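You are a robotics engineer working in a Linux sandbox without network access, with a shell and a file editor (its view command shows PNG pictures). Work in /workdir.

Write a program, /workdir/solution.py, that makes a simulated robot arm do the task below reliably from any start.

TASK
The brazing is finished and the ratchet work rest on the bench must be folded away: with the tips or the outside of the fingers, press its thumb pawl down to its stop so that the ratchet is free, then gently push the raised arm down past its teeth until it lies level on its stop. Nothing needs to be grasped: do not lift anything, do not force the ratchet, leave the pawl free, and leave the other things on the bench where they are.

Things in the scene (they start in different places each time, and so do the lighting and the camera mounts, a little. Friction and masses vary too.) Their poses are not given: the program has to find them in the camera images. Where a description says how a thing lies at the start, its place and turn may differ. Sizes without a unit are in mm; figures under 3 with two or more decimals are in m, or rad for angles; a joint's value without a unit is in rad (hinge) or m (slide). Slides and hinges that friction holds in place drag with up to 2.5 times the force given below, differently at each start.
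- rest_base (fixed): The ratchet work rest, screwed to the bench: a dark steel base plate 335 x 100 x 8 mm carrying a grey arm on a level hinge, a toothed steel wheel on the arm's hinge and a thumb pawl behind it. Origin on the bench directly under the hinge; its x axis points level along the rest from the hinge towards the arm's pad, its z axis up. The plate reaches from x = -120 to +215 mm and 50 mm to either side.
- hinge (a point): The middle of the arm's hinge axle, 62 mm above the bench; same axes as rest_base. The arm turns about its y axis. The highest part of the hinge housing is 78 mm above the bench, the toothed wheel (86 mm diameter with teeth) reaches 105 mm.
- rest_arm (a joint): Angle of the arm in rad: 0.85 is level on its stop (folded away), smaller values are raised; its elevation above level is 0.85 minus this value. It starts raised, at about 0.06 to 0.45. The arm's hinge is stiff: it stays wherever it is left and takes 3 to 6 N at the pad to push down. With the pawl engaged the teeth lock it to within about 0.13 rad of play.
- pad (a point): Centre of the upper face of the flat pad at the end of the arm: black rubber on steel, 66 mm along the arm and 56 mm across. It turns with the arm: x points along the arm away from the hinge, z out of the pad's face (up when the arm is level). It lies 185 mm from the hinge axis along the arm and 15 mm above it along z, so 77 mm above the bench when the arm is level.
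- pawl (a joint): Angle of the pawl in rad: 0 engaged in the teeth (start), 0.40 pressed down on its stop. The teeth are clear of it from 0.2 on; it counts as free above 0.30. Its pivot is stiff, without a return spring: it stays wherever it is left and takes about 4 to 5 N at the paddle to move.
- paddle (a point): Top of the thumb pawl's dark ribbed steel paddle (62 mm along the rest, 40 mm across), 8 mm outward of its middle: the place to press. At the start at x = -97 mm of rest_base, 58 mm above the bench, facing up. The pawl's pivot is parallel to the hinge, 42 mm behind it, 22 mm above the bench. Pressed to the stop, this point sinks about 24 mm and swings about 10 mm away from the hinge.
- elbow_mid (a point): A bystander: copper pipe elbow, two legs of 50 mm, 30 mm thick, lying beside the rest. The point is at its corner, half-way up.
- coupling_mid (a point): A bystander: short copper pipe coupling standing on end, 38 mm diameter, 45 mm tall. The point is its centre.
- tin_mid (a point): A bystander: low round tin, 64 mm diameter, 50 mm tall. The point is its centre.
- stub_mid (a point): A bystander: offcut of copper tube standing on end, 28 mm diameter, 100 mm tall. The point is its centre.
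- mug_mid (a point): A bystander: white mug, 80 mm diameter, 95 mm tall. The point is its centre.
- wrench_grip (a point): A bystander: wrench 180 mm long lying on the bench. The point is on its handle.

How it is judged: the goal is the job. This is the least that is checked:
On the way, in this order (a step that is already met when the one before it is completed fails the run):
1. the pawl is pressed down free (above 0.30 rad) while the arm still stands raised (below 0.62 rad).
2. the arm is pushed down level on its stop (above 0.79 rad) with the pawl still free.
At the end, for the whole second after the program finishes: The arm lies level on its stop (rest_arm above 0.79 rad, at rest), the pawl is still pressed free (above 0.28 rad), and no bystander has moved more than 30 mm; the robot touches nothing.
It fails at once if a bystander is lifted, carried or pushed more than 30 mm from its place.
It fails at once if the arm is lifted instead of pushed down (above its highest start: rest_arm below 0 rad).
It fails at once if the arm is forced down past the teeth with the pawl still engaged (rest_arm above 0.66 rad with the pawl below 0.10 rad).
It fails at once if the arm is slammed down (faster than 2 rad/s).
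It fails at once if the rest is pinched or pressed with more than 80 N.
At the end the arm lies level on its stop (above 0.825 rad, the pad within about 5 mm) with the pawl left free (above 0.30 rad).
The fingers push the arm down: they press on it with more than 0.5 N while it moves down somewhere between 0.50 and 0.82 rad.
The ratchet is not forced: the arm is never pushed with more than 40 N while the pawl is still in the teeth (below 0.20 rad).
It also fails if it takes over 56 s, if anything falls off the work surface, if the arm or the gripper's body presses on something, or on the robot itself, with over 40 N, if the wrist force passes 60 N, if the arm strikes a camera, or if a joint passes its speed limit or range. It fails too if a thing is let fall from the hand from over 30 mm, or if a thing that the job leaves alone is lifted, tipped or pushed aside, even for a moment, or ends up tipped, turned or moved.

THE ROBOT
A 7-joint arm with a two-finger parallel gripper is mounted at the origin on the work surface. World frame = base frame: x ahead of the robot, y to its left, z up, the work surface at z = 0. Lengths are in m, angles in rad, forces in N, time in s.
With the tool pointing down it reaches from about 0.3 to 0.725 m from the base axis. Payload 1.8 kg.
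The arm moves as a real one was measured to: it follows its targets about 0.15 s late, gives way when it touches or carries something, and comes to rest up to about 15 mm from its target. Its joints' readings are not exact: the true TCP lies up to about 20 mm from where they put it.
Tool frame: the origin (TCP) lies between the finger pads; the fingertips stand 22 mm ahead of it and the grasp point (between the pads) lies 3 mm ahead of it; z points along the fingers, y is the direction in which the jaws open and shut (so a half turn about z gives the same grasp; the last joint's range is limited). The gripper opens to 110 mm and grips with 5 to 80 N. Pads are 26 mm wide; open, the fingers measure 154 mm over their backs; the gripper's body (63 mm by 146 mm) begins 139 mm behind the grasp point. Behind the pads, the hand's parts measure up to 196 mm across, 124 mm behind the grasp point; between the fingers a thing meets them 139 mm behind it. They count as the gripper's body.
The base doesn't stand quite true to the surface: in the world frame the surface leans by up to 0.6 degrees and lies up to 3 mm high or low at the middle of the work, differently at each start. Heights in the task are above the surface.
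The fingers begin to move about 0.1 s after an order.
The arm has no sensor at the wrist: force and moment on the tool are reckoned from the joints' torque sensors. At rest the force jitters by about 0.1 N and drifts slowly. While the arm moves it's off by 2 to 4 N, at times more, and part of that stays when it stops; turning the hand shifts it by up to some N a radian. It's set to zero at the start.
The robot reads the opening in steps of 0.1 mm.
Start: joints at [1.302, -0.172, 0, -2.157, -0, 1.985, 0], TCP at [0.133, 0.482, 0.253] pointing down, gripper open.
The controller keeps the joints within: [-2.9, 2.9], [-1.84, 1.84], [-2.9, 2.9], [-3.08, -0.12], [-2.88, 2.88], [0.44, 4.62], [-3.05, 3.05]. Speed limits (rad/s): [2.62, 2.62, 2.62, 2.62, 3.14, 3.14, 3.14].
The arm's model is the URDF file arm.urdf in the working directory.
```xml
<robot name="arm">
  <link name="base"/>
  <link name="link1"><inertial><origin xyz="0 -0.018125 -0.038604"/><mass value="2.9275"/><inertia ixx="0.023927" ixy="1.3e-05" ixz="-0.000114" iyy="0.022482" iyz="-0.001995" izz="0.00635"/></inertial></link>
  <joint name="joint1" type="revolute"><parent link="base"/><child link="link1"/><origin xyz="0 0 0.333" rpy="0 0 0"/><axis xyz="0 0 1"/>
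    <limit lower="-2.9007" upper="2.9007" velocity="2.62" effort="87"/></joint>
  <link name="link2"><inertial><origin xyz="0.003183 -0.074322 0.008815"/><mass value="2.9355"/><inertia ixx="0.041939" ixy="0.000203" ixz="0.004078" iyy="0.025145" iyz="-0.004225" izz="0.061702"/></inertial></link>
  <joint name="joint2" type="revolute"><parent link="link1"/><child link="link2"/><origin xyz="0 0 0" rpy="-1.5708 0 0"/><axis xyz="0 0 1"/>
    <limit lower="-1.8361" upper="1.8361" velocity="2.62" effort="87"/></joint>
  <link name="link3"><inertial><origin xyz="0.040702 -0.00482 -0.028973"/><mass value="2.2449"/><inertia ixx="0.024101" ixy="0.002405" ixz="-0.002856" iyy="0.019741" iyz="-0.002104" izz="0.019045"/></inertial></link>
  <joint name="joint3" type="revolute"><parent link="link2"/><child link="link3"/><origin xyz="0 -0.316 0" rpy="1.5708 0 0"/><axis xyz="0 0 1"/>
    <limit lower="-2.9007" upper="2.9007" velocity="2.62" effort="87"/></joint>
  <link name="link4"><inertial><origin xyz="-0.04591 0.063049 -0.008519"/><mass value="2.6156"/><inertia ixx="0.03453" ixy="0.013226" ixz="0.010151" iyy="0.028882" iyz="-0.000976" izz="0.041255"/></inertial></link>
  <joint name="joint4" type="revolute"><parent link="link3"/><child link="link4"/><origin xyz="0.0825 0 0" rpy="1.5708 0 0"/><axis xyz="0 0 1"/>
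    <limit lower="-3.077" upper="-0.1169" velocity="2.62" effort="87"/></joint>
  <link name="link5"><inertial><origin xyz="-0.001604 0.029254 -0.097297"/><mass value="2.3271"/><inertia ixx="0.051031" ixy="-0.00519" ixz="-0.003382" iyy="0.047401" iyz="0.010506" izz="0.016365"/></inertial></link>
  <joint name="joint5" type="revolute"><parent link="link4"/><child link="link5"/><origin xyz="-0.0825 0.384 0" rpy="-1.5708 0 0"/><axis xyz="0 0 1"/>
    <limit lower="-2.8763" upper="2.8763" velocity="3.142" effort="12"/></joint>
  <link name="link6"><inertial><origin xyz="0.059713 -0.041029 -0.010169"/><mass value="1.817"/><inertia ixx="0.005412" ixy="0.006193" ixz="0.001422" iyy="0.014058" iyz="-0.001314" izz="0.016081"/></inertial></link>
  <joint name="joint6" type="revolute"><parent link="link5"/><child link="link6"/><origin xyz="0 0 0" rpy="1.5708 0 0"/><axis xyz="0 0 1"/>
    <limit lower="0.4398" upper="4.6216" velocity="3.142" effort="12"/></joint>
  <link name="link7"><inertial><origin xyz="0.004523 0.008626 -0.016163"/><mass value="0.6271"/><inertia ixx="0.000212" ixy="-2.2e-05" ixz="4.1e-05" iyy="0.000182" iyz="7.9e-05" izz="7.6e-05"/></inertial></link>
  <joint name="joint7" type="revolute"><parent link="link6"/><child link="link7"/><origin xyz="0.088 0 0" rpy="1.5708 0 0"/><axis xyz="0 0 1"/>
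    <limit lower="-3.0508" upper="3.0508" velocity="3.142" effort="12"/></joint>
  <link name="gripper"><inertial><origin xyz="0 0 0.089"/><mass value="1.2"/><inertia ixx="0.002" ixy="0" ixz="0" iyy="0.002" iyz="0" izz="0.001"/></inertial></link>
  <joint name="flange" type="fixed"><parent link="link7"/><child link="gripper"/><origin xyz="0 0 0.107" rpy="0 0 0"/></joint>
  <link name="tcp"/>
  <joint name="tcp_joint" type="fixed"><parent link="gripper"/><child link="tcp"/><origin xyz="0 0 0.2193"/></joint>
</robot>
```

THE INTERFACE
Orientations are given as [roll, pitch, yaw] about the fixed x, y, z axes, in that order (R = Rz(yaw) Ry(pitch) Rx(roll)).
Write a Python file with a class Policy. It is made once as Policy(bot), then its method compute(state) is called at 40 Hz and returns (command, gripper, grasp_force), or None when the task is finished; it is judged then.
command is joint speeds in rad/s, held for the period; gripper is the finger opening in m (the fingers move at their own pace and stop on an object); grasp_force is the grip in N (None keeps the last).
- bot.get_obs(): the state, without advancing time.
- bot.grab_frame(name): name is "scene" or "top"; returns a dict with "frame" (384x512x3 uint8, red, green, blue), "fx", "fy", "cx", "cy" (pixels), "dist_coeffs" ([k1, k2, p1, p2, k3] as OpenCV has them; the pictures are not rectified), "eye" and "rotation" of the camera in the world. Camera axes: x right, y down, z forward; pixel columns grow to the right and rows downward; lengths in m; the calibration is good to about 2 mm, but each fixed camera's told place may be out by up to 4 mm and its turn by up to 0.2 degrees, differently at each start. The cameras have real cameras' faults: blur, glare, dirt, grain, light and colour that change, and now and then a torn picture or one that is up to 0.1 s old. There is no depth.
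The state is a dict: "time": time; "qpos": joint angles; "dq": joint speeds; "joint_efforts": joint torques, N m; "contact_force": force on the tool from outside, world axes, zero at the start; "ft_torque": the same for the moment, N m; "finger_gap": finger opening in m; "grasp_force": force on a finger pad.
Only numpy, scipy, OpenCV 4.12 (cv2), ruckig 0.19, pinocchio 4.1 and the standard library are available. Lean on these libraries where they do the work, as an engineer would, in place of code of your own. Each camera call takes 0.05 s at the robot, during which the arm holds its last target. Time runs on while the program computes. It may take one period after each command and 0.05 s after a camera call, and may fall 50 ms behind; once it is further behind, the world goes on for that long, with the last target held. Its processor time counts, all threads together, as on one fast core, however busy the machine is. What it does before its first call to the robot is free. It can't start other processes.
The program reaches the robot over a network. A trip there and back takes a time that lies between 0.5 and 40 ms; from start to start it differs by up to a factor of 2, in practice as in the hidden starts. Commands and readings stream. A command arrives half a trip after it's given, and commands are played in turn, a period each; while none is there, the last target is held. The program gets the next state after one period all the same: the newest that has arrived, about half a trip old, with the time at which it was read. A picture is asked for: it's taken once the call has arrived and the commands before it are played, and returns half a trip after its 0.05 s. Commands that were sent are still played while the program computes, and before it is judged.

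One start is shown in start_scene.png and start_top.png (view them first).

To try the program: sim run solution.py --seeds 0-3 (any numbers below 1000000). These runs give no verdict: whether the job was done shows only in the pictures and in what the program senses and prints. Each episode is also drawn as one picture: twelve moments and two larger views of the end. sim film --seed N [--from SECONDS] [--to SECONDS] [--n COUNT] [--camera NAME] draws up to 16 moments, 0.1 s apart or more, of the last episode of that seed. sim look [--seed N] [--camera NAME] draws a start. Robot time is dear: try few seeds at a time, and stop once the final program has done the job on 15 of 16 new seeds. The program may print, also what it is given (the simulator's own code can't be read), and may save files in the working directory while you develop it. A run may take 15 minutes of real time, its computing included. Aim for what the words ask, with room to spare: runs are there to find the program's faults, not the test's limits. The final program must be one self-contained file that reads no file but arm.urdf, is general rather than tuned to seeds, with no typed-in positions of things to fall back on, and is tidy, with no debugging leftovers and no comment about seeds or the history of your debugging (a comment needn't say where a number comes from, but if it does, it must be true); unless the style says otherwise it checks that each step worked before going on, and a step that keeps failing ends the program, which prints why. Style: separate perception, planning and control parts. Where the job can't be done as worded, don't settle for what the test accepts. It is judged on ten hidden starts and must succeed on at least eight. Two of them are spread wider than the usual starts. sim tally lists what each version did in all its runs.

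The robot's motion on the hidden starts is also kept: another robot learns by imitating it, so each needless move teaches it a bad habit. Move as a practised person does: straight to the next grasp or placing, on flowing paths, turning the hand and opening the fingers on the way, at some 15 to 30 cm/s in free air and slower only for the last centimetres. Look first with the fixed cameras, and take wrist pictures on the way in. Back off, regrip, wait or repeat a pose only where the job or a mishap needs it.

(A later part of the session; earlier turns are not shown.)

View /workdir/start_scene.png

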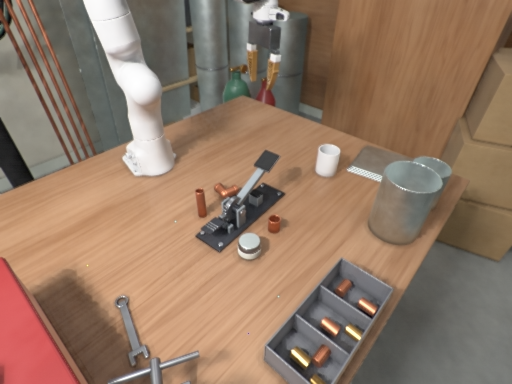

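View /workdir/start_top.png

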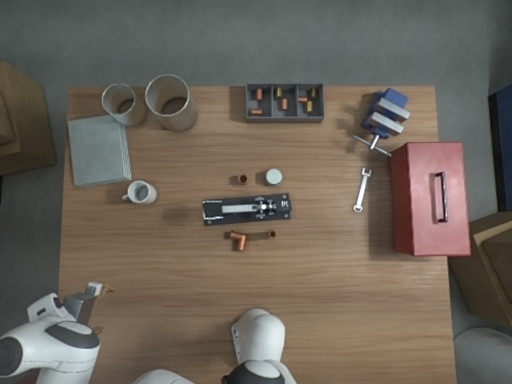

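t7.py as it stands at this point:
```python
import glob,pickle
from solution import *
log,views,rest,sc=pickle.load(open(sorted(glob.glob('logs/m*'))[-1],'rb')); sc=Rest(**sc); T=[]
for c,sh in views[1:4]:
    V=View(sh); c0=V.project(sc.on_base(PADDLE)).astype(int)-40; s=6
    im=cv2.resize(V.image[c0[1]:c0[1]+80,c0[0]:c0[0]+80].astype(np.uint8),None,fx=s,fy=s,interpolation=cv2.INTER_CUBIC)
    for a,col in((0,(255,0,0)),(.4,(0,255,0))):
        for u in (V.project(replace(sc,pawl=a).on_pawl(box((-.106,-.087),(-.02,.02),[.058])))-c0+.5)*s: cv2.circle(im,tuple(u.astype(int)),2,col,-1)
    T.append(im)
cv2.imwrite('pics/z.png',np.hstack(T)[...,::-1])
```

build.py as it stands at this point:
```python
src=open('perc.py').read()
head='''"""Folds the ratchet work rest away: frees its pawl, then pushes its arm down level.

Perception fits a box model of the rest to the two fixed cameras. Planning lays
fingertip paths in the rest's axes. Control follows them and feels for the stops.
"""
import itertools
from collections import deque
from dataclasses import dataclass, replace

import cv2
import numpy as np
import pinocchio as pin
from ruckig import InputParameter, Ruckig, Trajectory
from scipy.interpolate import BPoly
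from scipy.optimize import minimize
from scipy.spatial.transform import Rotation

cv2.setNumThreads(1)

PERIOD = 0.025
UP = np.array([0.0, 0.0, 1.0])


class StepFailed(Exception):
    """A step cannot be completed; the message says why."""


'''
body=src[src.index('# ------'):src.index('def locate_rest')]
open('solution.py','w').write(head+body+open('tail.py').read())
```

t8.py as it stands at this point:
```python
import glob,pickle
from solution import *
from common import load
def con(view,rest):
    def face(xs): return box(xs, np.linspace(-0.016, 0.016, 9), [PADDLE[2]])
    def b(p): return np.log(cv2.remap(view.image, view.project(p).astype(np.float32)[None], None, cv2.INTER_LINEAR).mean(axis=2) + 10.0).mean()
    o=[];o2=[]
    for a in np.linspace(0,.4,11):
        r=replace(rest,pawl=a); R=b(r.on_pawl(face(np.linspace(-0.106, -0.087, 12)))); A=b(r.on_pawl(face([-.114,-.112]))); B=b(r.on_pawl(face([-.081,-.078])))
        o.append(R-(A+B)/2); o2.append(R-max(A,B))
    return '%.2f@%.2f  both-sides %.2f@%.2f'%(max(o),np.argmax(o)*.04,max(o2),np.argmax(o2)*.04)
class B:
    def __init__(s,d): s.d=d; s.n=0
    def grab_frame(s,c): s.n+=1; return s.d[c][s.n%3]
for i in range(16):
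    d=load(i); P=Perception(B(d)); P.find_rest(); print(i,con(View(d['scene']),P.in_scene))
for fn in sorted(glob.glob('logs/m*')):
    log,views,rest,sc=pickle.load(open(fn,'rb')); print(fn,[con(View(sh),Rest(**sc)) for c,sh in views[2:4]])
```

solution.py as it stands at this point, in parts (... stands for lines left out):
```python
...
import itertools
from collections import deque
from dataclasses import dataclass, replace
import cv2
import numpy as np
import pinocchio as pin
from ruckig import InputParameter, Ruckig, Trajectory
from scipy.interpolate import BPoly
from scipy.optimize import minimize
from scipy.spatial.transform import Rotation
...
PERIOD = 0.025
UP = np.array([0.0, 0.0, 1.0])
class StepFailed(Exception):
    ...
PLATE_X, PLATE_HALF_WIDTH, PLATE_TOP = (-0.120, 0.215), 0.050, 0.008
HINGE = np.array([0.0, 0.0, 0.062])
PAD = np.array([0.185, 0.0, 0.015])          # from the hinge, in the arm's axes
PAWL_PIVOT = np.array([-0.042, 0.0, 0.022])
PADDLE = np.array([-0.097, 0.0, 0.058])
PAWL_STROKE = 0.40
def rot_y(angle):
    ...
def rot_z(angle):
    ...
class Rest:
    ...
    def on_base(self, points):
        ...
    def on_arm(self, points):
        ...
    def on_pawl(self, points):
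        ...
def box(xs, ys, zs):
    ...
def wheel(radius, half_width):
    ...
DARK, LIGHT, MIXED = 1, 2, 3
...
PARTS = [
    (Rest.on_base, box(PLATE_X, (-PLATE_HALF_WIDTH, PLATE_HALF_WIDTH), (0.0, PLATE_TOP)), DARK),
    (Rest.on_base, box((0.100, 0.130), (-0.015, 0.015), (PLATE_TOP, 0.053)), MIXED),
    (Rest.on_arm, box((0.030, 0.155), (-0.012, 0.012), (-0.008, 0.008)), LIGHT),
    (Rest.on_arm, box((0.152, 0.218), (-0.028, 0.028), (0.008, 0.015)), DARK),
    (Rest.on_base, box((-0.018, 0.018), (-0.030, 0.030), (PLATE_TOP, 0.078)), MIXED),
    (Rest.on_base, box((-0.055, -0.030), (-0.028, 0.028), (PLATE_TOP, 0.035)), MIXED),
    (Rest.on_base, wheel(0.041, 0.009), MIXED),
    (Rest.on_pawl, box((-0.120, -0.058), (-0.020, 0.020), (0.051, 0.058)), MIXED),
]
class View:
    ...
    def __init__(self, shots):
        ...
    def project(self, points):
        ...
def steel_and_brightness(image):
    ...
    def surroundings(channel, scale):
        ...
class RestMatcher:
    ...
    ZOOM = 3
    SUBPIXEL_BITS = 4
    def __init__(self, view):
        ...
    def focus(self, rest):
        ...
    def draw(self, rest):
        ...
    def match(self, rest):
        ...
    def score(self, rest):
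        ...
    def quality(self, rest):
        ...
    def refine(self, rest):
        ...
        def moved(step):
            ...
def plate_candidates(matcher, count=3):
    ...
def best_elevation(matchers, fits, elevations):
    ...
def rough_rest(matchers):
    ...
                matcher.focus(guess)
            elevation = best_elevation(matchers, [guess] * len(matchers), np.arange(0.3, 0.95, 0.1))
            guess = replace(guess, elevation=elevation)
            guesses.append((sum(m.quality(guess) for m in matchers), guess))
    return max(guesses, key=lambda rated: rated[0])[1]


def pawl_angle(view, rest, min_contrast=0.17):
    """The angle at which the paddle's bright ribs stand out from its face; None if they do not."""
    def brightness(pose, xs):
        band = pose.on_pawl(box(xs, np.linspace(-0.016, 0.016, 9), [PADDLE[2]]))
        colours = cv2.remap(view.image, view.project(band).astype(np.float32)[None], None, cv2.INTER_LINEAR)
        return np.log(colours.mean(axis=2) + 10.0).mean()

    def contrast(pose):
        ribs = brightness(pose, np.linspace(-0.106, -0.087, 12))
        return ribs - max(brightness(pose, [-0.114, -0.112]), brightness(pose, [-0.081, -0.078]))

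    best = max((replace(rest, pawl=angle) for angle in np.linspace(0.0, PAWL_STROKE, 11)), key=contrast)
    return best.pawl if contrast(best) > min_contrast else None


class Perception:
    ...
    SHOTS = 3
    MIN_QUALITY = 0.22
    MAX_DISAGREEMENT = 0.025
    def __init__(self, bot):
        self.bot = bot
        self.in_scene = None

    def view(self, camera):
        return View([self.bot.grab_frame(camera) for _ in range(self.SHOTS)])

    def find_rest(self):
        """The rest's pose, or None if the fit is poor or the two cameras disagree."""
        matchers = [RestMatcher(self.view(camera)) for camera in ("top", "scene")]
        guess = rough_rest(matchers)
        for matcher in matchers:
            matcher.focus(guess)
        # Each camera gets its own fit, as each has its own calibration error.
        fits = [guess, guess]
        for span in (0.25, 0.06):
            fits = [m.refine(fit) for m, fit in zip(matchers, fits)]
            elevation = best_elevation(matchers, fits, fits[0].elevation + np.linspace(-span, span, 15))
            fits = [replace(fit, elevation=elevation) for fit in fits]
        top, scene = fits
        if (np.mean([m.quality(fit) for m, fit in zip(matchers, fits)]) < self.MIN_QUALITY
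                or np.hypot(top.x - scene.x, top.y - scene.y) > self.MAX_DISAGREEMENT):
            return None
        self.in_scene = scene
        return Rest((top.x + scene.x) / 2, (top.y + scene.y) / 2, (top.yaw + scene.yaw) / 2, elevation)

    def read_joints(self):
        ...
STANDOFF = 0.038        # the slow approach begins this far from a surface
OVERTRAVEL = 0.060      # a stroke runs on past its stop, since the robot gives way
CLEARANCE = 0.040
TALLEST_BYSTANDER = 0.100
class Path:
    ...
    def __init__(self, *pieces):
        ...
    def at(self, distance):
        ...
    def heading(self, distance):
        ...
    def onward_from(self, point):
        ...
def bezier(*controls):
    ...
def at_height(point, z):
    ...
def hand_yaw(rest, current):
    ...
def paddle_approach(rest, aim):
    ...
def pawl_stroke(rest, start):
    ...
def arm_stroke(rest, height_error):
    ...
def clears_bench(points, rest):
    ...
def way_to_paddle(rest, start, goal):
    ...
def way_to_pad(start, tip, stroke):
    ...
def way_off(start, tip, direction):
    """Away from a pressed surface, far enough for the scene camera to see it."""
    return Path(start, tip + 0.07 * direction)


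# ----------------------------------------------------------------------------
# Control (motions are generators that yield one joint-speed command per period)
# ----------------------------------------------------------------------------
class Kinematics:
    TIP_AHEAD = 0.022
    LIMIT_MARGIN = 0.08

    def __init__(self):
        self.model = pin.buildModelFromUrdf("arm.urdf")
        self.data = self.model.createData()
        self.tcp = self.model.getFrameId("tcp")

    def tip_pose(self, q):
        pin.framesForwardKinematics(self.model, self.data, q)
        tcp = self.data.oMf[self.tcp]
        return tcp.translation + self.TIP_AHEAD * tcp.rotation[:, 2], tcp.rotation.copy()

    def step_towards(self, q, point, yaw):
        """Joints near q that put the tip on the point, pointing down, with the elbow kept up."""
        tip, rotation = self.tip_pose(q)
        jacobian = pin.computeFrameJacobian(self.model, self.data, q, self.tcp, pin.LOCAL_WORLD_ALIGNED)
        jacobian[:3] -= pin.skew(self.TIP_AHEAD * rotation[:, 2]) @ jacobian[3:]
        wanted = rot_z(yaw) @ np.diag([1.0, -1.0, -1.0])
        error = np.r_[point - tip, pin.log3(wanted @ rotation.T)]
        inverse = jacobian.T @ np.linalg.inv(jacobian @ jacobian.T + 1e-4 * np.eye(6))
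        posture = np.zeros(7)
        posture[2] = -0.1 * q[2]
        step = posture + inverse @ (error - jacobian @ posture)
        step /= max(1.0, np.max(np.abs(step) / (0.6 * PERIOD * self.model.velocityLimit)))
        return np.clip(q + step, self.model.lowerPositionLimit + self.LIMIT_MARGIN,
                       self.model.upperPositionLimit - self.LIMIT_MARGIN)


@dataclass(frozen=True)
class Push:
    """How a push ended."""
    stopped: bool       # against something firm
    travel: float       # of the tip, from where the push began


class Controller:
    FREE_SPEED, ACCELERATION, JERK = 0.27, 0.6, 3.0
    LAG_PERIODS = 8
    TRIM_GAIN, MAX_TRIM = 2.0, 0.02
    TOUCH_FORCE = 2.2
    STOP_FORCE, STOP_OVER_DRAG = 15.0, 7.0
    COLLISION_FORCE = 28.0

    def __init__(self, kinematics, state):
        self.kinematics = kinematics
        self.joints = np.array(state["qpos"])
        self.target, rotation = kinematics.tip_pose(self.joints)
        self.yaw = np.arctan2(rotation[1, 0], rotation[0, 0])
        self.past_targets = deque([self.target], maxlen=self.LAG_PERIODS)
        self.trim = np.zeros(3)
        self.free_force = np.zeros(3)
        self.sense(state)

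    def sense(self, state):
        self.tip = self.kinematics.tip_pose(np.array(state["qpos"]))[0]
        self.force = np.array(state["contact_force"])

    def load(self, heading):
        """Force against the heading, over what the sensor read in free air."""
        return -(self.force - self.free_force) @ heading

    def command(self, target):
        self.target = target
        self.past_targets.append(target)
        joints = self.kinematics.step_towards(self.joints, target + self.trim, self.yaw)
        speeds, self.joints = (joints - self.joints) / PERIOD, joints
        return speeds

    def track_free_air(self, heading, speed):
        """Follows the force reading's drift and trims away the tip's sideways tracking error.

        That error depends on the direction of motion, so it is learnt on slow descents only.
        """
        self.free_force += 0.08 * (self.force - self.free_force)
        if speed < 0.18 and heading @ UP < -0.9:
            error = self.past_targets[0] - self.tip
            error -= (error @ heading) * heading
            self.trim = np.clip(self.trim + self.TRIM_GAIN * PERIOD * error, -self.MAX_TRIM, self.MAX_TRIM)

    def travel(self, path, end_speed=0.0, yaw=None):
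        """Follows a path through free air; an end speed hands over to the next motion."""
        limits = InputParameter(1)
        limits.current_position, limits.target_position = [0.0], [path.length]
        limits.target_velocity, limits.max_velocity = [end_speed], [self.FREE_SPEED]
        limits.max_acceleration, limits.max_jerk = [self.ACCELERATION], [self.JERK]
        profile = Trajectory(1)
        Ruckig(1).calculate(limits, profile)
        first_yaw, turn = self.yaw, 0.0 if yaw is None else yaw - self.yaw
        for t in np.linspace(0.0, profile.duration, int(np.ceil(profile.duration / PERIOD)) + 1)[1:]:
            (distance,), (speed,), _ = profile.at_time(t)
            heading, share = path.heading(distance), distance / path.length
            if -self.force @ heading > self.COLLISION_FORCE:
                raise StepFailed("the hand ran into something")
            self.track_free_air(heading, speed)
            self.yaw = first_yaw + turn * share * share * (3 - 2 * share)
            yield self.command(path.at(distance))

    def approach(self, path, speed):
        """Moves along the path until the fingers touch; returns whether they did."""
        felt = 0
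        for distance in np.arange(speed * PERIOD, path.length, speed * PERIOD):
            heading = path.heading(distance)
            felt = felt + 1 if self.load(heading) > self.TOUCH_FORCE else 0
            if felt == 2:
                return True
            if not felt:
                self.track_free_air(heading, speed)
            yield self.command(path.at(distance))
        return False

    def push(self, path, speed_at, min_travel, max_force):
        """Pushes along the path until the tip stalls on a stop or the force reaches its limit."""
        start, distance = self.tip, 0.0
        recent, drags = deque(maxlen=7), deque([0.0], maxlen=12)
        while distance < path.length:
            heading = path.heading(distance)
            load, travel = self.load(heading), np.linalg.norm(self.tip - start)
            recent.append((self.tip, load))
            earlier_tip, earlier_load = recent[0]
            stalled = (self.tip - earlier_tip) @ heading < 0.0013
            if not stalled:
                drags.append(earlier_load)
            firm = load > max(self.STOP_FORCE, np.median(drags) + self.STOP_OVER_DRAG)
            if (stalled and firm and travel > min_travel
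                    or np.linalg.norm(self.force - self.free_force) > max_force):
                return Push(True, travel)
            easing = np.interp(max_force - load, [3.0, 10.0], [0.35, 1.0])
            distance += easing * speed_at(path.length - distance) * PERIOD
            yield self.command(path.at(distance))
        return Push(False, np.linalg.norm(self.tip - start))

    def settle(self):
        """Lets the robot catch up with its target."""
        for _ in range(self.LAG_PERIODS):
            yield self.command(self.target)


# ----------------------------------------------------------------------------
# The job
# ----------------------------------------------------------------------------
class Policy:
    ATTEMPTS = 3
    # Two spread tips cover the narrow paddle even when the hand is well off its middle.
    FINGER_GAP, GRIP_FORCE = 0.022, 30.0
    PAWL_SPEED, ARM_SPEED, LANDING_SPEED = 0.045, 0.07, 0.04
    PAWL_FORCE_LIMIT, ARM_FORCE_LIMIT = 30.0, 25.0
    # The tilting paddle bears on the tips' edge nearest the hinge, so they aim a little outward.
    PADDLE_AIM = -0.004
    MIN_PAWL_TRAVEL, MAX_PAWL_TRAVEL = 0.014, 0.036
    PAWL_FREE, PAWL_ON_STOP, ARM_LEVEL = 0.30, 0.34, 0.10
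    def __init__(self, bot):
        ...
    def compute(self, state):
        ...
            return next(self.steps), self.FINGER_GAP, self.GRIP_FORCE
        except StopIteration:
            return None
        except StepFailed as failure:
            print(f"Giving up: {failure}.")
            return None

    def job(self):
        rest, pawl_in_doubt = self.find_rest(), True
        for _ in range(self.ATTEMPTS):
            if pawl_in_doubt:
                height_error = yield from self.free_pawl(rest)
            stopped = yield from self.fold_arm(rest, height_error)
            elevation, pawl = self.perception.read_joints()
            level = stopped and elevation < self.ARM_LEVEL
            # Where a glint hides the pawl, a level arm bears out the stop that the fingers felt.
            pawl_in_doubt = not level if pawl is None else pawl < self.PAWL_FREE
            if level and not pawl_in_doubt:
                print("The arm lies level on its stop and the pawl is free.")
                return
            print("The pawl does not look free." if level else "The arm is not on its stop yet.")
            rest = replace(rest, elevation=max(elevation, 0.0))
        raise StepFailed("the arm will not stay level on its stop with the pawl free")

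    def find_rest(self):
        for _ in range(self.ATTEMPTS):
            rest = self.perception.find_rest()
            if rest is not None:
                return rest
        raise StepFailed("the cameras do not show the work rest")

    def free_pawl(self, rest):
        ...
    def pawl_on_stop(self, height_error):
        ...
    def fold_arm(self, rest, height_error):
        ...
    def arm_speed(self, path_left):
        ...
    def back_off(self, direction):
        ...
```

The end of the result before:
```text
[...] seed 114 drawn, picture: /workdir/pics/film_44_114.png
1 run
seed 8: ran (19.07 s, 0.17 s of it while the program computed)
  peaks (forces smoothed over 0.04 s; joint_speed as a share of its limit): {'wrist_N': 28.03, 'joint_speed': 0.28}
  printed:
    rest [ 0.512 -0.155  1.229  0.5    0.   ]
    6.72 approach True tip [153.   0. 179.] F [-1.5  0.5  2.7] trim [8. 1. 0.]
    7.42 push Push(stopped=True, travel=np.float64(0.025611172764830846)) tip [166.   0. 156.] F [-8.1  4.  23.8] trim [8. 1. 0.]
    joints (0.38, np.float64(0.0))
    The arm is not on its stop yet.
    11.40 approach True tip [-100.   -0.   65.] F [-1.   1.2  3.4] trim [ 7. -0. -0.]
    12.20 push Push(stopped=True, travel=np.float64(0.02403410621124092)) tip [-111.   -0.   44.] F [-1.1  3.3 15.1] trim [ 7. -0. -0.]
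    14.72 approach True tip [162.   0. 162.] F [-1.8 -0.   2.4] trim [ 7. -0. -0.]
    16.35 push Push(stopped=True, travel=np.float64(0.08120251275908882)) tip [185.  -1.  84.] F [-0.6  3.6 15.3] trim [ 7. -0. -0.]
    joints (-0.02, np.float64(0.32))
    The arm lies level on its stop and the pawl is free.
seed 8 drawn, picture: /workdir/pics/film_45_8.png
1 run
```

```bash
cd /workdir; python3 t8.py | tail -11; sed -i 's/views\[1:4\]/views[1:4]/' t7.py; python3 t7.py
```

View /workdir/pics/z.png

```text
15 0.38@0.00  both-sides 0.34@0.00
logs/m002_10824.pkl ['0.14@0.40  both-sides 0.11@0.40']
logs/m003_10826.pkl ['0.62@0.36  both-sides 0.61@0.36']
logs/m004_10825.pkl ['0.41@0.40  both-sides 0.38@0.36']
logs/m005_13957.pkl ['0.48@0.40  both-sides 0.42@0.40']
logs/m006_15878.pkl ['0.55@0.00  both-sides 0.53@0.00', '0.22@0.36  both-sides 0.22@0.36']
logs/m007_17124.pkl ['0.27@0.32  both-sides 0.25@0.32', '0.27@0.32  both-sides 0.25@0.32']
logs/m008_18532.pkl ['0.28@0.36  both-sides 0.19@0.36', '0.30@0.36  both-sides 0.29@0.36']
logs/m009_19450.pkl ['0.31@0.40  both-sides 0.29@0.36', '0.30@0.40  both-sides 0.30@0.36']
logs/m010_5465.pkl ['0.09@0.20  both-sides 0.08@0.28', '0.10@0.20  both-sides 0.08@0.28']
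logs/m011_6078.pkl ['0.27@0.00  both-sides 0.26@0.00', '0.59@0.32  both-sides 0.52@0.32']
```

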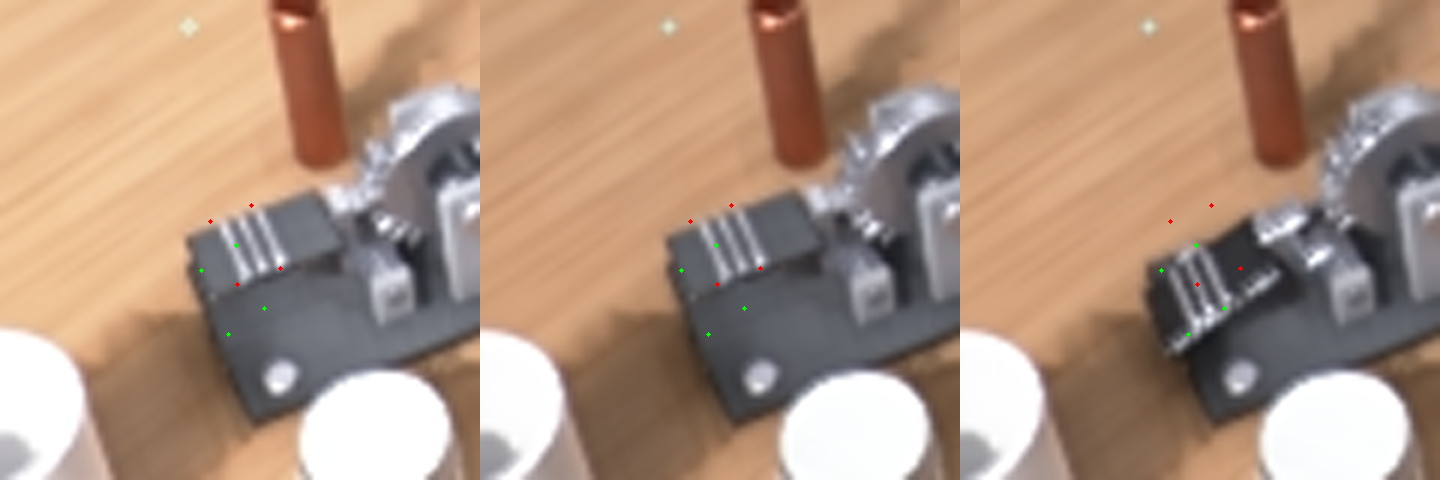

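```bash
cd /workdir; for w in 0.020 0.023; do sed "s/-0.016, 0.016, 9/-$w, $w, 15/" t8.py > t9.py; echo W $w; python3 t9.py | sed 's/[0-9.]*@[0-9.]*  both-sides//g' | tr '\n' ' ' | fold -w 200; echo; done
```

```text
W 0.020
0  0.24@0.00 1  0.17@0.00 2  0.23@0.00 3  0.41@0.00 4  0.37@0.00 5  0.29@0.00 6  0.39@0.00 7  0.24@0.00 8  0.19@0.00 9  0.69@0.00 10  0.13@0.00 11  0.19@0.00 12  0.50@0.00 13  0.49@0.00 14  0.54@0.00 
15  0.31@0.00 logs/m002_10824.pkl [' 0.09@0.40'] logs/m003_10826.pkl [' 0.53@0.36'] logs/m004_10825.pkl [' 0.37@0.36'] logs/m005_13957.pkl [' 0.37@0.40'] logs/m006_15878.pkl [' 0.48@0.00', ' 0.19@0.40
'] logs/m007_17124.pkl [' 0.22@0.32', ' 0.22@0.32'] logs/m008_18532.pkl [' 0.17@0.36', ' 0.26@0.36'] logs/m009_19450.pkl [' 0.28@0.36', ' 0.29@0.40'] logs/m010_5465.pkl [' 0.08@0.28', ' 0.08@0.28'] lo
gs/m011_6078.pkl [' 0.24@0.00', ' 0.47@0.32'] 
W 0.023
0  0.21@0.00 1  0.16@0.00 2  0.20@0.00 3  0.33@0.00 4  0.33@0.00 5  0.24@0.00 6  0.33@0.00 7  0.22@0.00 8  0.16@0.00 9  0.60@0.00 10  0.11@0.00 11  0.18@0.00 12  0.44@0.00 13  0.44@0.00 14  0.46@0.00 
15  0.28@0.00 logs/m002_10824.pkl [' 0.06@0.40'] logs/m003_10826.pkl [' 0.47@0.36'] logs/m004_10825.pkl [' 0.34@0.36'] logs/m005_13957.pkl [' 0.31@0.40'] logs/m006_15878.pkl [' 0.42@0.00', ' 0.14@0.36
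'] logs/m007_17124.pkl [' 0.19@0.28', ' 0.19@0.28'] logs/m008_18532.pkl [' 0.12@0.36', ' 0.23@0.36'] logs/m009_19450.pkl [' 0.26@0.40', ' 0.25@0.40'] logs/m010_5465.pkl [' 0.08@0.28', ' 0.08@0.28'] lo
gs/m011_6078.pkl [' 0.21@0.00', ' 0.44@0.32']
```

```bash
cd /workdir; python3 - <<'E'
s=open('tail.py').read()
def rep(a,b):
    global s
    assert s.count(a)==1,a
    s=s.replace(a,b)
i=s.index('    def job(self)'); j=s.index('    def find_rest(self):\n        for')
s=s[:i]+'''    def job(self):
        rest = self.find_rest()
        for _ in range(self.ATTEMPTS):
            height_error = yield from self.free_pawl(rest)
            stopped = yield from self.fold_arm(rest, height_error)
            elevation, pawl = self.perception.read_joints()
            # The fingers felt the pawl's stop; the coarser camera only guards against its going back.
            if not stopped or elevation > self.ARM_LEVEL:
                print("The arm is not on its stop yet.")
            elif pawl is not None and pawl < self.PAWL_CLEAR:
                print("The pawl is no longer free.")
            else:
                print("The arm lies level on its stop and the pawl is free.")
                return
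            rest = replace(rest, elevation=max(elevation, 0.0))
        raise StepFailed("the arm will not stay level on its stop with the pawl free")

'''+s[j:]
rep("PAWL_FREE, PAWL_ON_STOP, ARM_LEVEL = 0.30, 0.34, 0.10","PAWL_CLEAR, PAWL_ON_STOP, ARM_LEVEL = 0.22, 0.31, 0.10")
rep("np.linspace(-0.016, 0.016, 9)","np.linspace(-0.020, 0.020, 15)")
rep("min_contrast=0.17","min_contrast=0.15")
open('tail.py','w').write(s)
E
python3 build.py; sim run solution.py --seeds 200-215 | grep -v -e drawn -e printed: | paste - - - | sed 's/peaks ([^)]*)//' | cut -c1-200; sim tally | tail -1; python3 -c "
import cv2,glob,numpy as np
T=[]
for s in range(200,216):
    im=cv2.imread(sorted(glob.glob('pics/film_*_%d.png'%s))[-1])[675:,600:]
    T.append(cv2.putText(cv2.resize(im[160:380,170:440],None,fx=1.6,fy=1.6,interpolation=cv2.INTER_CUBIC),str(s),(5,20),0,.6,(0,255,255),2))
cv2.imwrite('pics/z.png',np.vstack([np.hstack(T[k*4:k*4+4]) for k in range(4)]))"
```

View /workdir/pics/z.png

```bash
cd /workdir; sed -n 1,300p solution.py
```

```text
seed 200: ran (13.53 s, 0.17 s of it while the program computed)	  : {'wrist_N': 21.43, 'joint_speed': 0.25}	    The arm lies level on its stop and the pawl is free.
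seed 201: ran (13.89 s, 0.16 s of it while the program computed)	  : {'wrist_N': 21.75, 'joint_speed': 0.29}	    The arm lies level on its stop and the pawl is free.
seed 202: ran (12.92 s, 0.16 s of it while the program computed)	  : {'wrist_N': 23.91, 'joint_speed': 0.27}	    The arm lies level on its stop and the pawl is free.
seed 203: ran (13.36 s, 0.16 s of it while the program computed)	  : {'wrist_N': 22.02, 'joint_speed': 0.28}	    The arm lies level on its stop and the pawl is free.
seed 204: ran (12.43 s, 0.14 s of it while the program computed)	  : {'wrist_N': 21.94, 'joint_speed': 0.27}	    The arm lies level on its stop and the pawl is free.
seed 205: ran (13.37 s, 0.17 s of it while the program computed)	  : {'wrist_N': 24.1, 'joint_speed': 0.25}	    The arm lies level on its stop and the pawl is free.
seed 206: ran (13.61 s, 0.19 s of it while the program computed)	  : {'wrist_N': 21.76, 'joint_speed': 0.27}	    The arm lies level on its stop and the pawl is free.
seed 207: ran (13.69 s, 0.18 s of it while the program computed)	  : {'wrist_N': 20.87, 'joint_speed': 0.25}	    The arm lies level on its stop and the pawl is free.
seed 208: ran (12.71 s, 0.14 s of it while the program computed)	  : {'wrist_N': 23.04, 'joint_speed': 0.24}	    The arm lies level on its stop and the pawl is free.
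seed 209: ran (13.05 s, 0.17 s of it while the program computed)	  : {'wrist_N': 24.35, 'joint_speed': 0.26}	    The arm lies level on its stop and the pawl is free.
seed 210: ran (13.62 s, 0.14 s of it while the program computed)	  : {'wrist_N': 21.68, 'joint_speed': 0.27}	    The arm lies level on its stop and the pawl is free.
seed 211: ran (12.54 s, 0.13 s of it while the program computed)	  : {'wrist_N': 21.44, 'joint_speed': 0.26}	    The arm lies level on its stop and the pawl is free.
seed 212: ran (13.3 s, 0.16 s of it while the program computed)	  : {'wrist_N': 22.11, 'joint_speed': 0.26}	    The arm lies level on its stop and the pawl is free.
seed 213: ran (13.08 s, 0.13 s of it while the program computed)	  : {'wrist_N': 22.57, 'joint_speed': 0.3}	    The arm lies level on its stop and the pawl is free.
seed 214: ran (12.29 s, 0.13 s of it while the program computed)	  : {'wrist_N': 25.63, 'joint_speed': 0.3}	    The arm lies level on its stop and the pawl is free.
seed 215: ran (13.99 s, 0.17 s of it while the program computed)	  : {'wrist_N': 20.38, 'joint_speed': 0.3}	    The arm lies level on its stop and the pawl is free.
16 run		
version 13, solution.py as it stands: 16 runs, on seeds 200-215; peak wrist force 26 N, highest fall 0 mm, largest shift of a thing to be left alone 0 mm
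```

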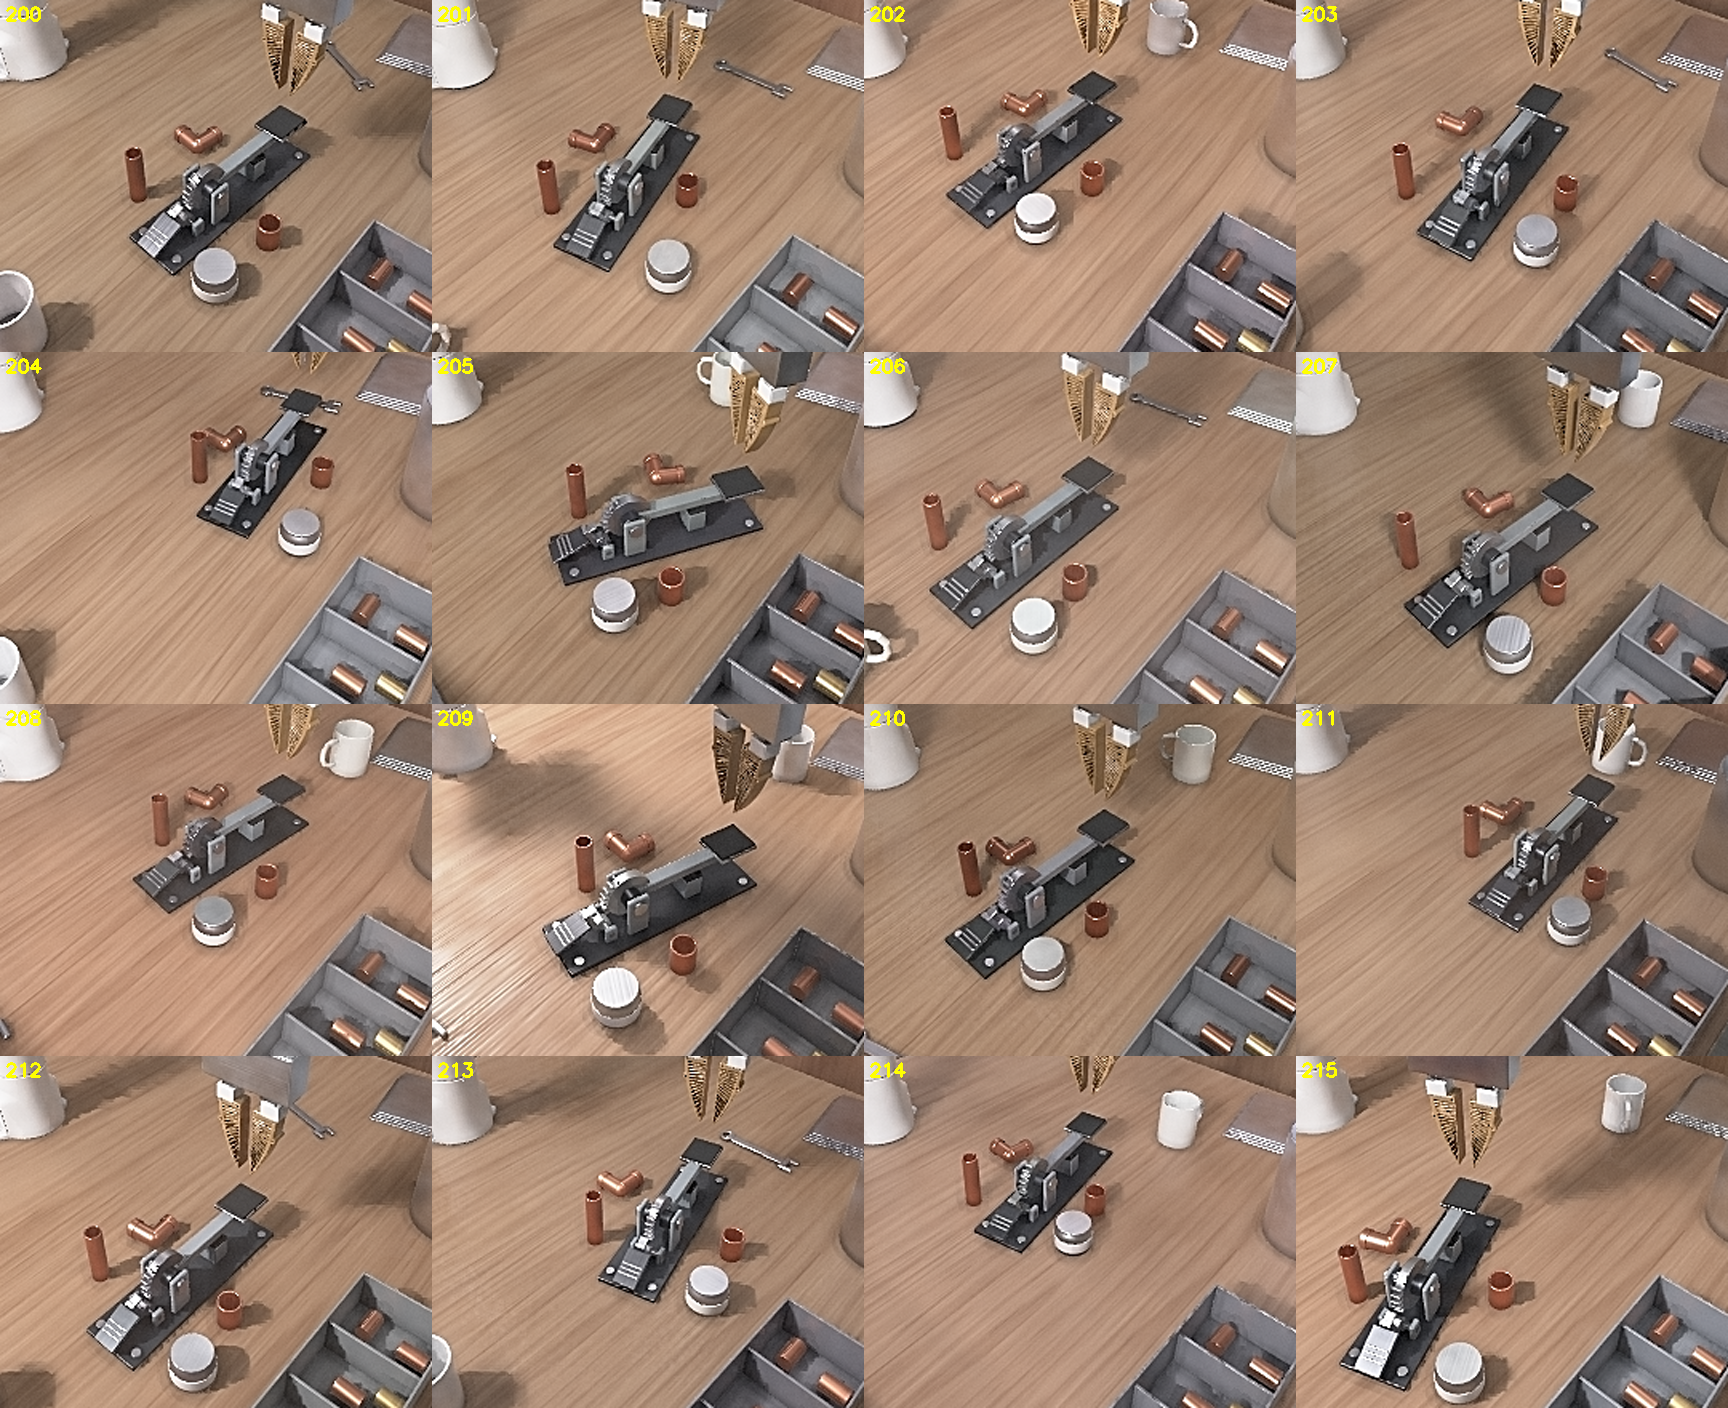

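```text
"""Folds the ratchet work rest away: frees its pawl, then pushes its arm down level.

Perception fits a box model of the rest to the two fixed cameras. Planning lays
fingertip paths in the rest's axes. Control follows them and feels for the stops.
"""
import itertools
from collections import deque
from dataclasses import dataclass, replace

import cv2
import numpy as np
import pinocchio as pin
from ruckig import InputParameter, Ruckig, Trajectory
from scipy.interpolate import BPoly
from scipy.optimize import minimize
from scipy.spatial.transform import Rotation

cv2.setNumThreads(1)

PERIOD = 0.025
UP = np.array([0.0, 0.0, 1.0])


class StepFailed(Exception):
    """A step cannot be completed; the message says why."""


# ----------------------------------------------------------------------------
# The work rest (lengths in m, in the rest's own axes)
# ----------------------------------------------------------------------------
PLATE_X, PLATE_HALF_WIDTH, PLATE_TOP = (-0.120, 0.215), 0.050, 0.008
HINGE = np.array([0.0, 0.0, 0.062])
PAD = np.array([0.185, 0.0, 0.015])          # from the hinge, in the arm's axes
PAWL_PIVOT = np.array([-0.042, 0.0, 0.022])
PADDLE = np.array([-0.097, 0.0, 0.058])
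PAWL_STROKE = 0.40


def rot_y(angle):
    c, s = np.cos(angle), np.sin(angle)
    return np.array([[c, 0.0, s], [0.0, 1.0, 0.0], [-s, 0.0, c]])


def rot_z(angle):
    c, s = np.cos(angle), np.sin(angle)
    return np.array([[c, -s, 0.0], [s, c, 0.0], [0.0, 0.0, 1.0]])


@dataclass(frozen=True)
class Rest:
    """Where the rest stands and how its arm and pawl are turned."""
    x: float
    y: float
    yaw: float
    elevation: float
    pawl: float = 0.0

    def on_base(self, points):
        return np.asarray(points) @ rot_z(self.yaw).T + [self.x, self.y, 0.0]

    def on_arm(self, points):
        """World place of points given from the hinge in the arm's axes."""
        return self.on_base(np.asarray(points) @ rot_y(-self.elevation).T + HINGE)

    def on_pawl(self, points):
        """World place of points given in the rest's axes with the pawl engaged."""
        return self.on_base((np.asarray(points) - PAWL_PIVOT) @ rot_y(-self.pawl).T + PAWL_PIVOT)


# ----------------------------------------------------------------------------
# Perception
# ----------------------------------------------------------------------------
def box(xs, ys, zs):
    return np.array(list(itertools.product(xs, ys, zs)))


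def wheel(radius, half_width):
    turns = np.linspace(0.0, 2 * np.pi, 12, endpoint=False)
    return np.array([HINGE + [radius * np.cos(a), y, radius * np.sin(a)]
                     for a in turns for y in (-half_width, half_width)])


DARK, LIGHT, MIXED = 1, 2, 3
# Convex parts in drawing order: (what carries it, corners, shade).
PARTS = [
    (Rest.on_base, box(PLATE_X, (-PLATE_HALF_WIDTH, PLATE_HALF_WIDTH), (0.0, PLATE_TOP)), DARK),
    (Rest.on_base, box((0.100, 0.130), (-0.015, 0.015), (PLATE_TOP, 0.053)), MIXED),
    (Rest.on_arm, box((0.030, 0.155), (-0.012, 0.012), (-0.008, 0.008)), LIGHT),
    (Rest.on_arm, box((0.152, 0.218), (-0.028, 0.028), (0.008, 0.015)), DARK),
    (Rest.on_base, box((-0.018, 0.018), (-0.030, 0.030), (PLATE_TOP, 0.078)), MIXED),
    (Rest.on_base, box((-0.055, -0.030), (-0.028, 0.028), (PLATE_TOP, 0.035)), MIXED),
    (Rest.on_base, wheel(0.041, 0.009), MIXED),
    (Rest.on_pawl, box((-0.120, -0.058), (-0.020, 0.020), (0.051, 0.058)), MIXED),
]


class View:
    """The median of a few pictures from one camera, with its calibration."""

    def __init__(self, shots):
        shot = shots[0]
        frames = np.sort([s["frame"] for s in shots], axis=0)
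        self.image = frames[len(shots) // 2].astype(np.float32)
        self.eye = np.asarray(shot["eye"], float)
        self.rotation = Rotation.from_euler("xyz", shot["rotation"]).as_matrix()
        self.focal = np.array([shot["fx"], shot["fy"]])
        self.centre = np.array([shot["cx"], shot["cy"]])
        self.distortion = np.asarray(shot["dist_coeffs"], float)

    def project(self, points):
        """Pixels of world points (OpenCV's lens model, without its costly Jacobian)."""
        p = (np.asarray(points) - self.eye) @ self.rotation
        x, y = p[..., 0] / p[..., 2], p[..., 1] / p[..., 2]
        k1, k2, p1, p2, k3 = self.distortion
        r2 = x * x + y * y
        radial = 1 + r2 * (k1 + r2 * (k2 + r2 * k3))
        bent = np.stack([x * radial + 2 * p1 * x * y + p2 * (r2 + 2 * x * x),
                         y * radial + 2 * p2 * x * y + p1 * (r2 + 2 * y * y)], axis=-1)
        return bent * self.focal + self.centre


def steel_and_brightness(image):
    """Per pixel: how colourless (1) and how bright (1) it is against the wood around it."""
    smooth = cv2.GaussianBlur(image, (0, 0), 0.7)
    red, blue = smooth[..., 0], smooth[..., 2]
    warmth = (red - blue) / (red + blue + 10.0)
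    # The picture's greys take on the light's colour; they are its least warm parts.
    warmth -= np.percentile(warmth[::4, ::4], 15)
    value = smooth.mean(axis=2)

    def surroundings(channel, scale):
        small = np.clip(channel[::4, ::4] * scale, 0, 255).astype(np.uint8)
        wide = cv2.medianBlur(small, 25).astype(np.float32) / scale
        return cv2.resize(wide, channel.shape[::-1])

    steel = np.clip(1.0 - warmth / np.maximum(surroundings(warmth, 400.0), 0.08), 0.0, 1.0)
    return steel, value / np.maximum(surroundings(value, 1.0), 10.0)


class RestMatcher:
    """Scores a guess at the rest by drawing its model over one view."""
    ZOOM = 3
    SUBPIXEL_BITS = 4

    def __init__(self, view):
        self.view = view
        self.steel, brightness = steel_and_brightness(view.image)
        light = np.clip((brightness - 0.6) / 0.4, 0.0, 1.0)
        gain = self.steel - 0.45
        self.gains = {DARK: gain - 0.5 * light * self.steel,
                      LIGHT: gain + (light - 0.6) * self.steel,
                      MIXED: gain}

    def focus(self, rest):
        """Restricts the scoring to the part of the picture around this guess."""
        around = rest.on_base(box((-0.16, 0.26), (-0.09, 0.09), (0.0, 0.25)))
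        pixels = self.view.project(around)
        size = np.array(self.steel.shape[::-1])
        self.corner = np.clip(pixels.min(axis=0), 0, size - 2).astype(int)
        far = np.clip(pixels.max(axis=0), self.corner + 2, size).astype(int)
        window = np.s_[self.corner[1]:far[1], self.corner[0]:far[0]]
        self.zoomed = {shade: cv2.resize(gain[window], None, fx=self.ZOOM, fy=self.ZOOM)
                       for shade, gain in self.gains.items()}

    def draw(self, rest):
        shades = np.zeros(self.zoomed[DARK].shape, np.uint8)
        parts = [carrier(rest, corners) for carrier, corners, _ in PARTS]
        pixels = (self.view.project(np.vstack(parts)) - self.corner + 0.5) * self.ZOOM - 0.5
        pixels = np.round(pixels * 2 ** self.SUBPIXEL_BITS).astype(np.int32)
        ends = np.cumsum([len(part) for part in parts])[:-1]
        for outline, (_, _, shade) in zip(np.split(pixels, ends), PARTS):
            cv2.fillConvexPoly(shades, cv2.convexHull(outline), shade, shift=self.SUBPIXEL_BITS)
        return shades

    def match(self, rest):
        """Summed gain and area of the drawn model, in pixels."""
        shades = self.draw(rest)
        x, y, w, h = cv2.boundingRect(shades)
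        window = np.s_[y:y + h, x:x + w]
        shades = shades[window]
        total = sum(float(gain[window][shades == shade].sum()) for shade, gain in self.zoomed.items())
        return total / self.ZOOM ** 2, max(np.count_nonzero(shades), 1) / self.ZOOM ** 2

    def score(self, rest):
        return self.match(rest)[0]

    def quality(self, rest):
        total, area = self.match(rest)
        return total / area

    def refine(self, rest):
        """The best place and yaw near this guess."""
        def moved(step):
            return replace(rest, x=rest.x + 0.005 * step[0], y=rest.y + 0.005 * step[1],
                           yaw=rest.yaw + 0.04 * step[2])

        simplex = np.vstack([np.zeros(3), np.eye(3)])
        best = minimize(lambda step: -self.score(moved(step)), np.zeros(3), method="Nelder-Mead",
                        options=dict(initial_simplex=simplex, xatol=0.06, fatol=np.inf, maxfev=90))
        return moved(best.x)


def plate_candidates(matcher, count=3):
    """Middles and directions of plate-sized steel rectangles within the robot's reach."""
    cell = 0.006
    xs, ys = np.arange(0.05, 1.0, cell), np.arange(-0.65, 0.65, cell)
    grid = np.stack(np.broadcast_arrays(xs[:, None], ys[None, :], PLATE_TOP), axis=-1)
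    pixels = matcher.view.project(grid).astype(np.float32)
    plan = cv2.remap(matcher.steel, pixels, None, cv2.INTER_LINEAR)
    u, v = np.meshgrid(*[np.arange(-35, 36) * cell] * 2, indexing="ij")
    yaws = np.arange(0.0, np.pi, np.radians(5))
    scores = []
    for yaw in yaws:
        along = np.abs(u * np.cos(yaw) + v * np.sin(yaw)) - np.ptp(PLATE_X) / 2
        across = np.abs(v * np.cos(yaw) - u * np.sin(yaw)) - PLATE_HALF_WIDTH
        outside = np.maximum(along, across)
        plate, rim = outside < 0, (outside > 0) & (outside < 0.025)
        scores.append(cv2.filter2D(plan, -1, np.float32(plate / plate.sum() - rim / rim.sum())))
    score, turn = np.max(scores, axis=0), np.argmax(scores, axis=0)
    reach = np.hypot(grid[..., 0], grid[..., 1])
    score[(reach < 0.25) | (reach > 0.78)] = -1.0
    found = []
    for _ in range(count):
        peak = np.unravel_index(np.argmax(score), score.shape)
        found.append((grid[peak][:2], yaws[turn[peak]]))
        score[np.linalg.norm(grid - grid[peak], axis=-1) < 0.08] = -1.0
    return found


def best_elevation(matchers, fits, elevations):
    scores = [sum(m.score(replace(fit, elevation=e)) for m, fit in zip(matchers, fits))
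              for e in elevations]
    return float(elevations[np.argmax(scores)])


def rough_rest(matchers):
    """The plate candidate, either way round, that looks most like the rest in the views."""
    guesses = []
    for middle, direction in plate_candidates(matchers[0]):
        for yaw in (direction, direction - np.pi):
            x, y = middle - np.mean(PLATE_X) * np.array([np.cos(yaw), np.sin(yaw)])
            guess = Rest(x, y, yaw, 0.0)
            for matcher in matchers:
                matcher.focus(guess)
            elevation = best_elevation(matchers, [guess] * len(matchers), np.arange(0.3, 0.95, 0.1))
            guess = replace(guess, elevation=elevation)
            guesses.append((sum(m.quality(guess) for m in matchers), guess))
    return max(guesses, key=lambda rated: rated[0])[1]


def pawl_angle(view, rest, min_contrast=0.15):
    """The angle at which the paddle's bright ribs stand out from its face; None if they do not."""
    def brightness(pose, xs):
        band = pose.on_pawl(box(xs, np.linspace(-0.020, 0.020, 15), [PADDLE[2]]))
        colours = cv2.remap(view.image, view.project(band).astype(np.float32)[None], None, cv2.INTER_LINEAR)
        return np.log(colours.mean(axis=2) + 10.0).mean()

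    def contrast(pose):
        ribs = brightness(pose, np.linspace(-0.106, -0.087, 12))
        return ribs - max(brightness(pose, [-0.114, -0.112]), brightness(pose, [-0.081, -0.078]))

    best = max((replace(rest, pawl=angle) for angle in np.linspace(0.0, PAWL_STROKE, 11)), key=contrast)
    return best.pawl if contrast(best) > min_contrast else None


class Perception:
    """Finds the rest, and later reads its joints, with the fixed cameras."""
    SHOTS = 3
    MIN_QUALITY = 0.22
    MAX_DISAGREEMENT = 0.025

    def __init__(self, bot):
        self.bot = bot
        self.in_scene = None

    def view(self, camera):
        return View([self.bot.grab_frame(camera) for _ in range(self.SHOTS)])

    def find_rest(self):
        """The rest's pose, or None if the fit is poor or the two cameras disagree."""
        matchers = [RestMatcher(self.view(camera)) for camera in ("top", "scene")]
        guess = rough_rest(matchers)
        for matcher in matchers:
            matcher.focus(guess)
        # Each camera gets its own fit, as each has its own calibration error.
        fits = [guess, guess]
        for span in (0.25, 0.06):
            fits = [m.refine(fit) for m, fit in zip(matchers, fits)]
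            elevation = best_elevation(matchers, fits, fits[0].elevation + np.linspace(-span, span, 15))
            fits = [replace(fit, elevation=elevation) for fit in fits]
        top, scene = fits
        if (np.mean([m.quality(fit) for m, fit in zip(matchers, fits)]) < self.MIN_QUALITY
                or np.hypot(top.x - scene.x, top.y - scene.y) > self.MAX_DISAGREEMENT):
            return None
        self.in_scene = scene
        return Rest((top.x + scene.x) / 2, (top.y + scene.y) / 2, (top.yaw + scene.yaw) / 2, elevation)

    def read_joints(self):
        """Arm elevation and pawl angle (None if unreadable) from the scene camera."""
        view = self.view("scene")
```

```bash
cd /workdir; mkdir -p scratch; for f in *.py; do [ $f = solution.py ] || mv $f scratch/; done; mv data logs scratch/; rm -rf __pycache__; ls; sim tally | tail -1
```

```text
arm.urdf
pics
scratch
solution.py
start_scene.png
start_top.png
version 13, solution.py as it stands: 16 runs, on seeds 200-215; peak wrist force 26 N, highest fall 0 mm, largest shift of a thing to be left alone 0 mm
```

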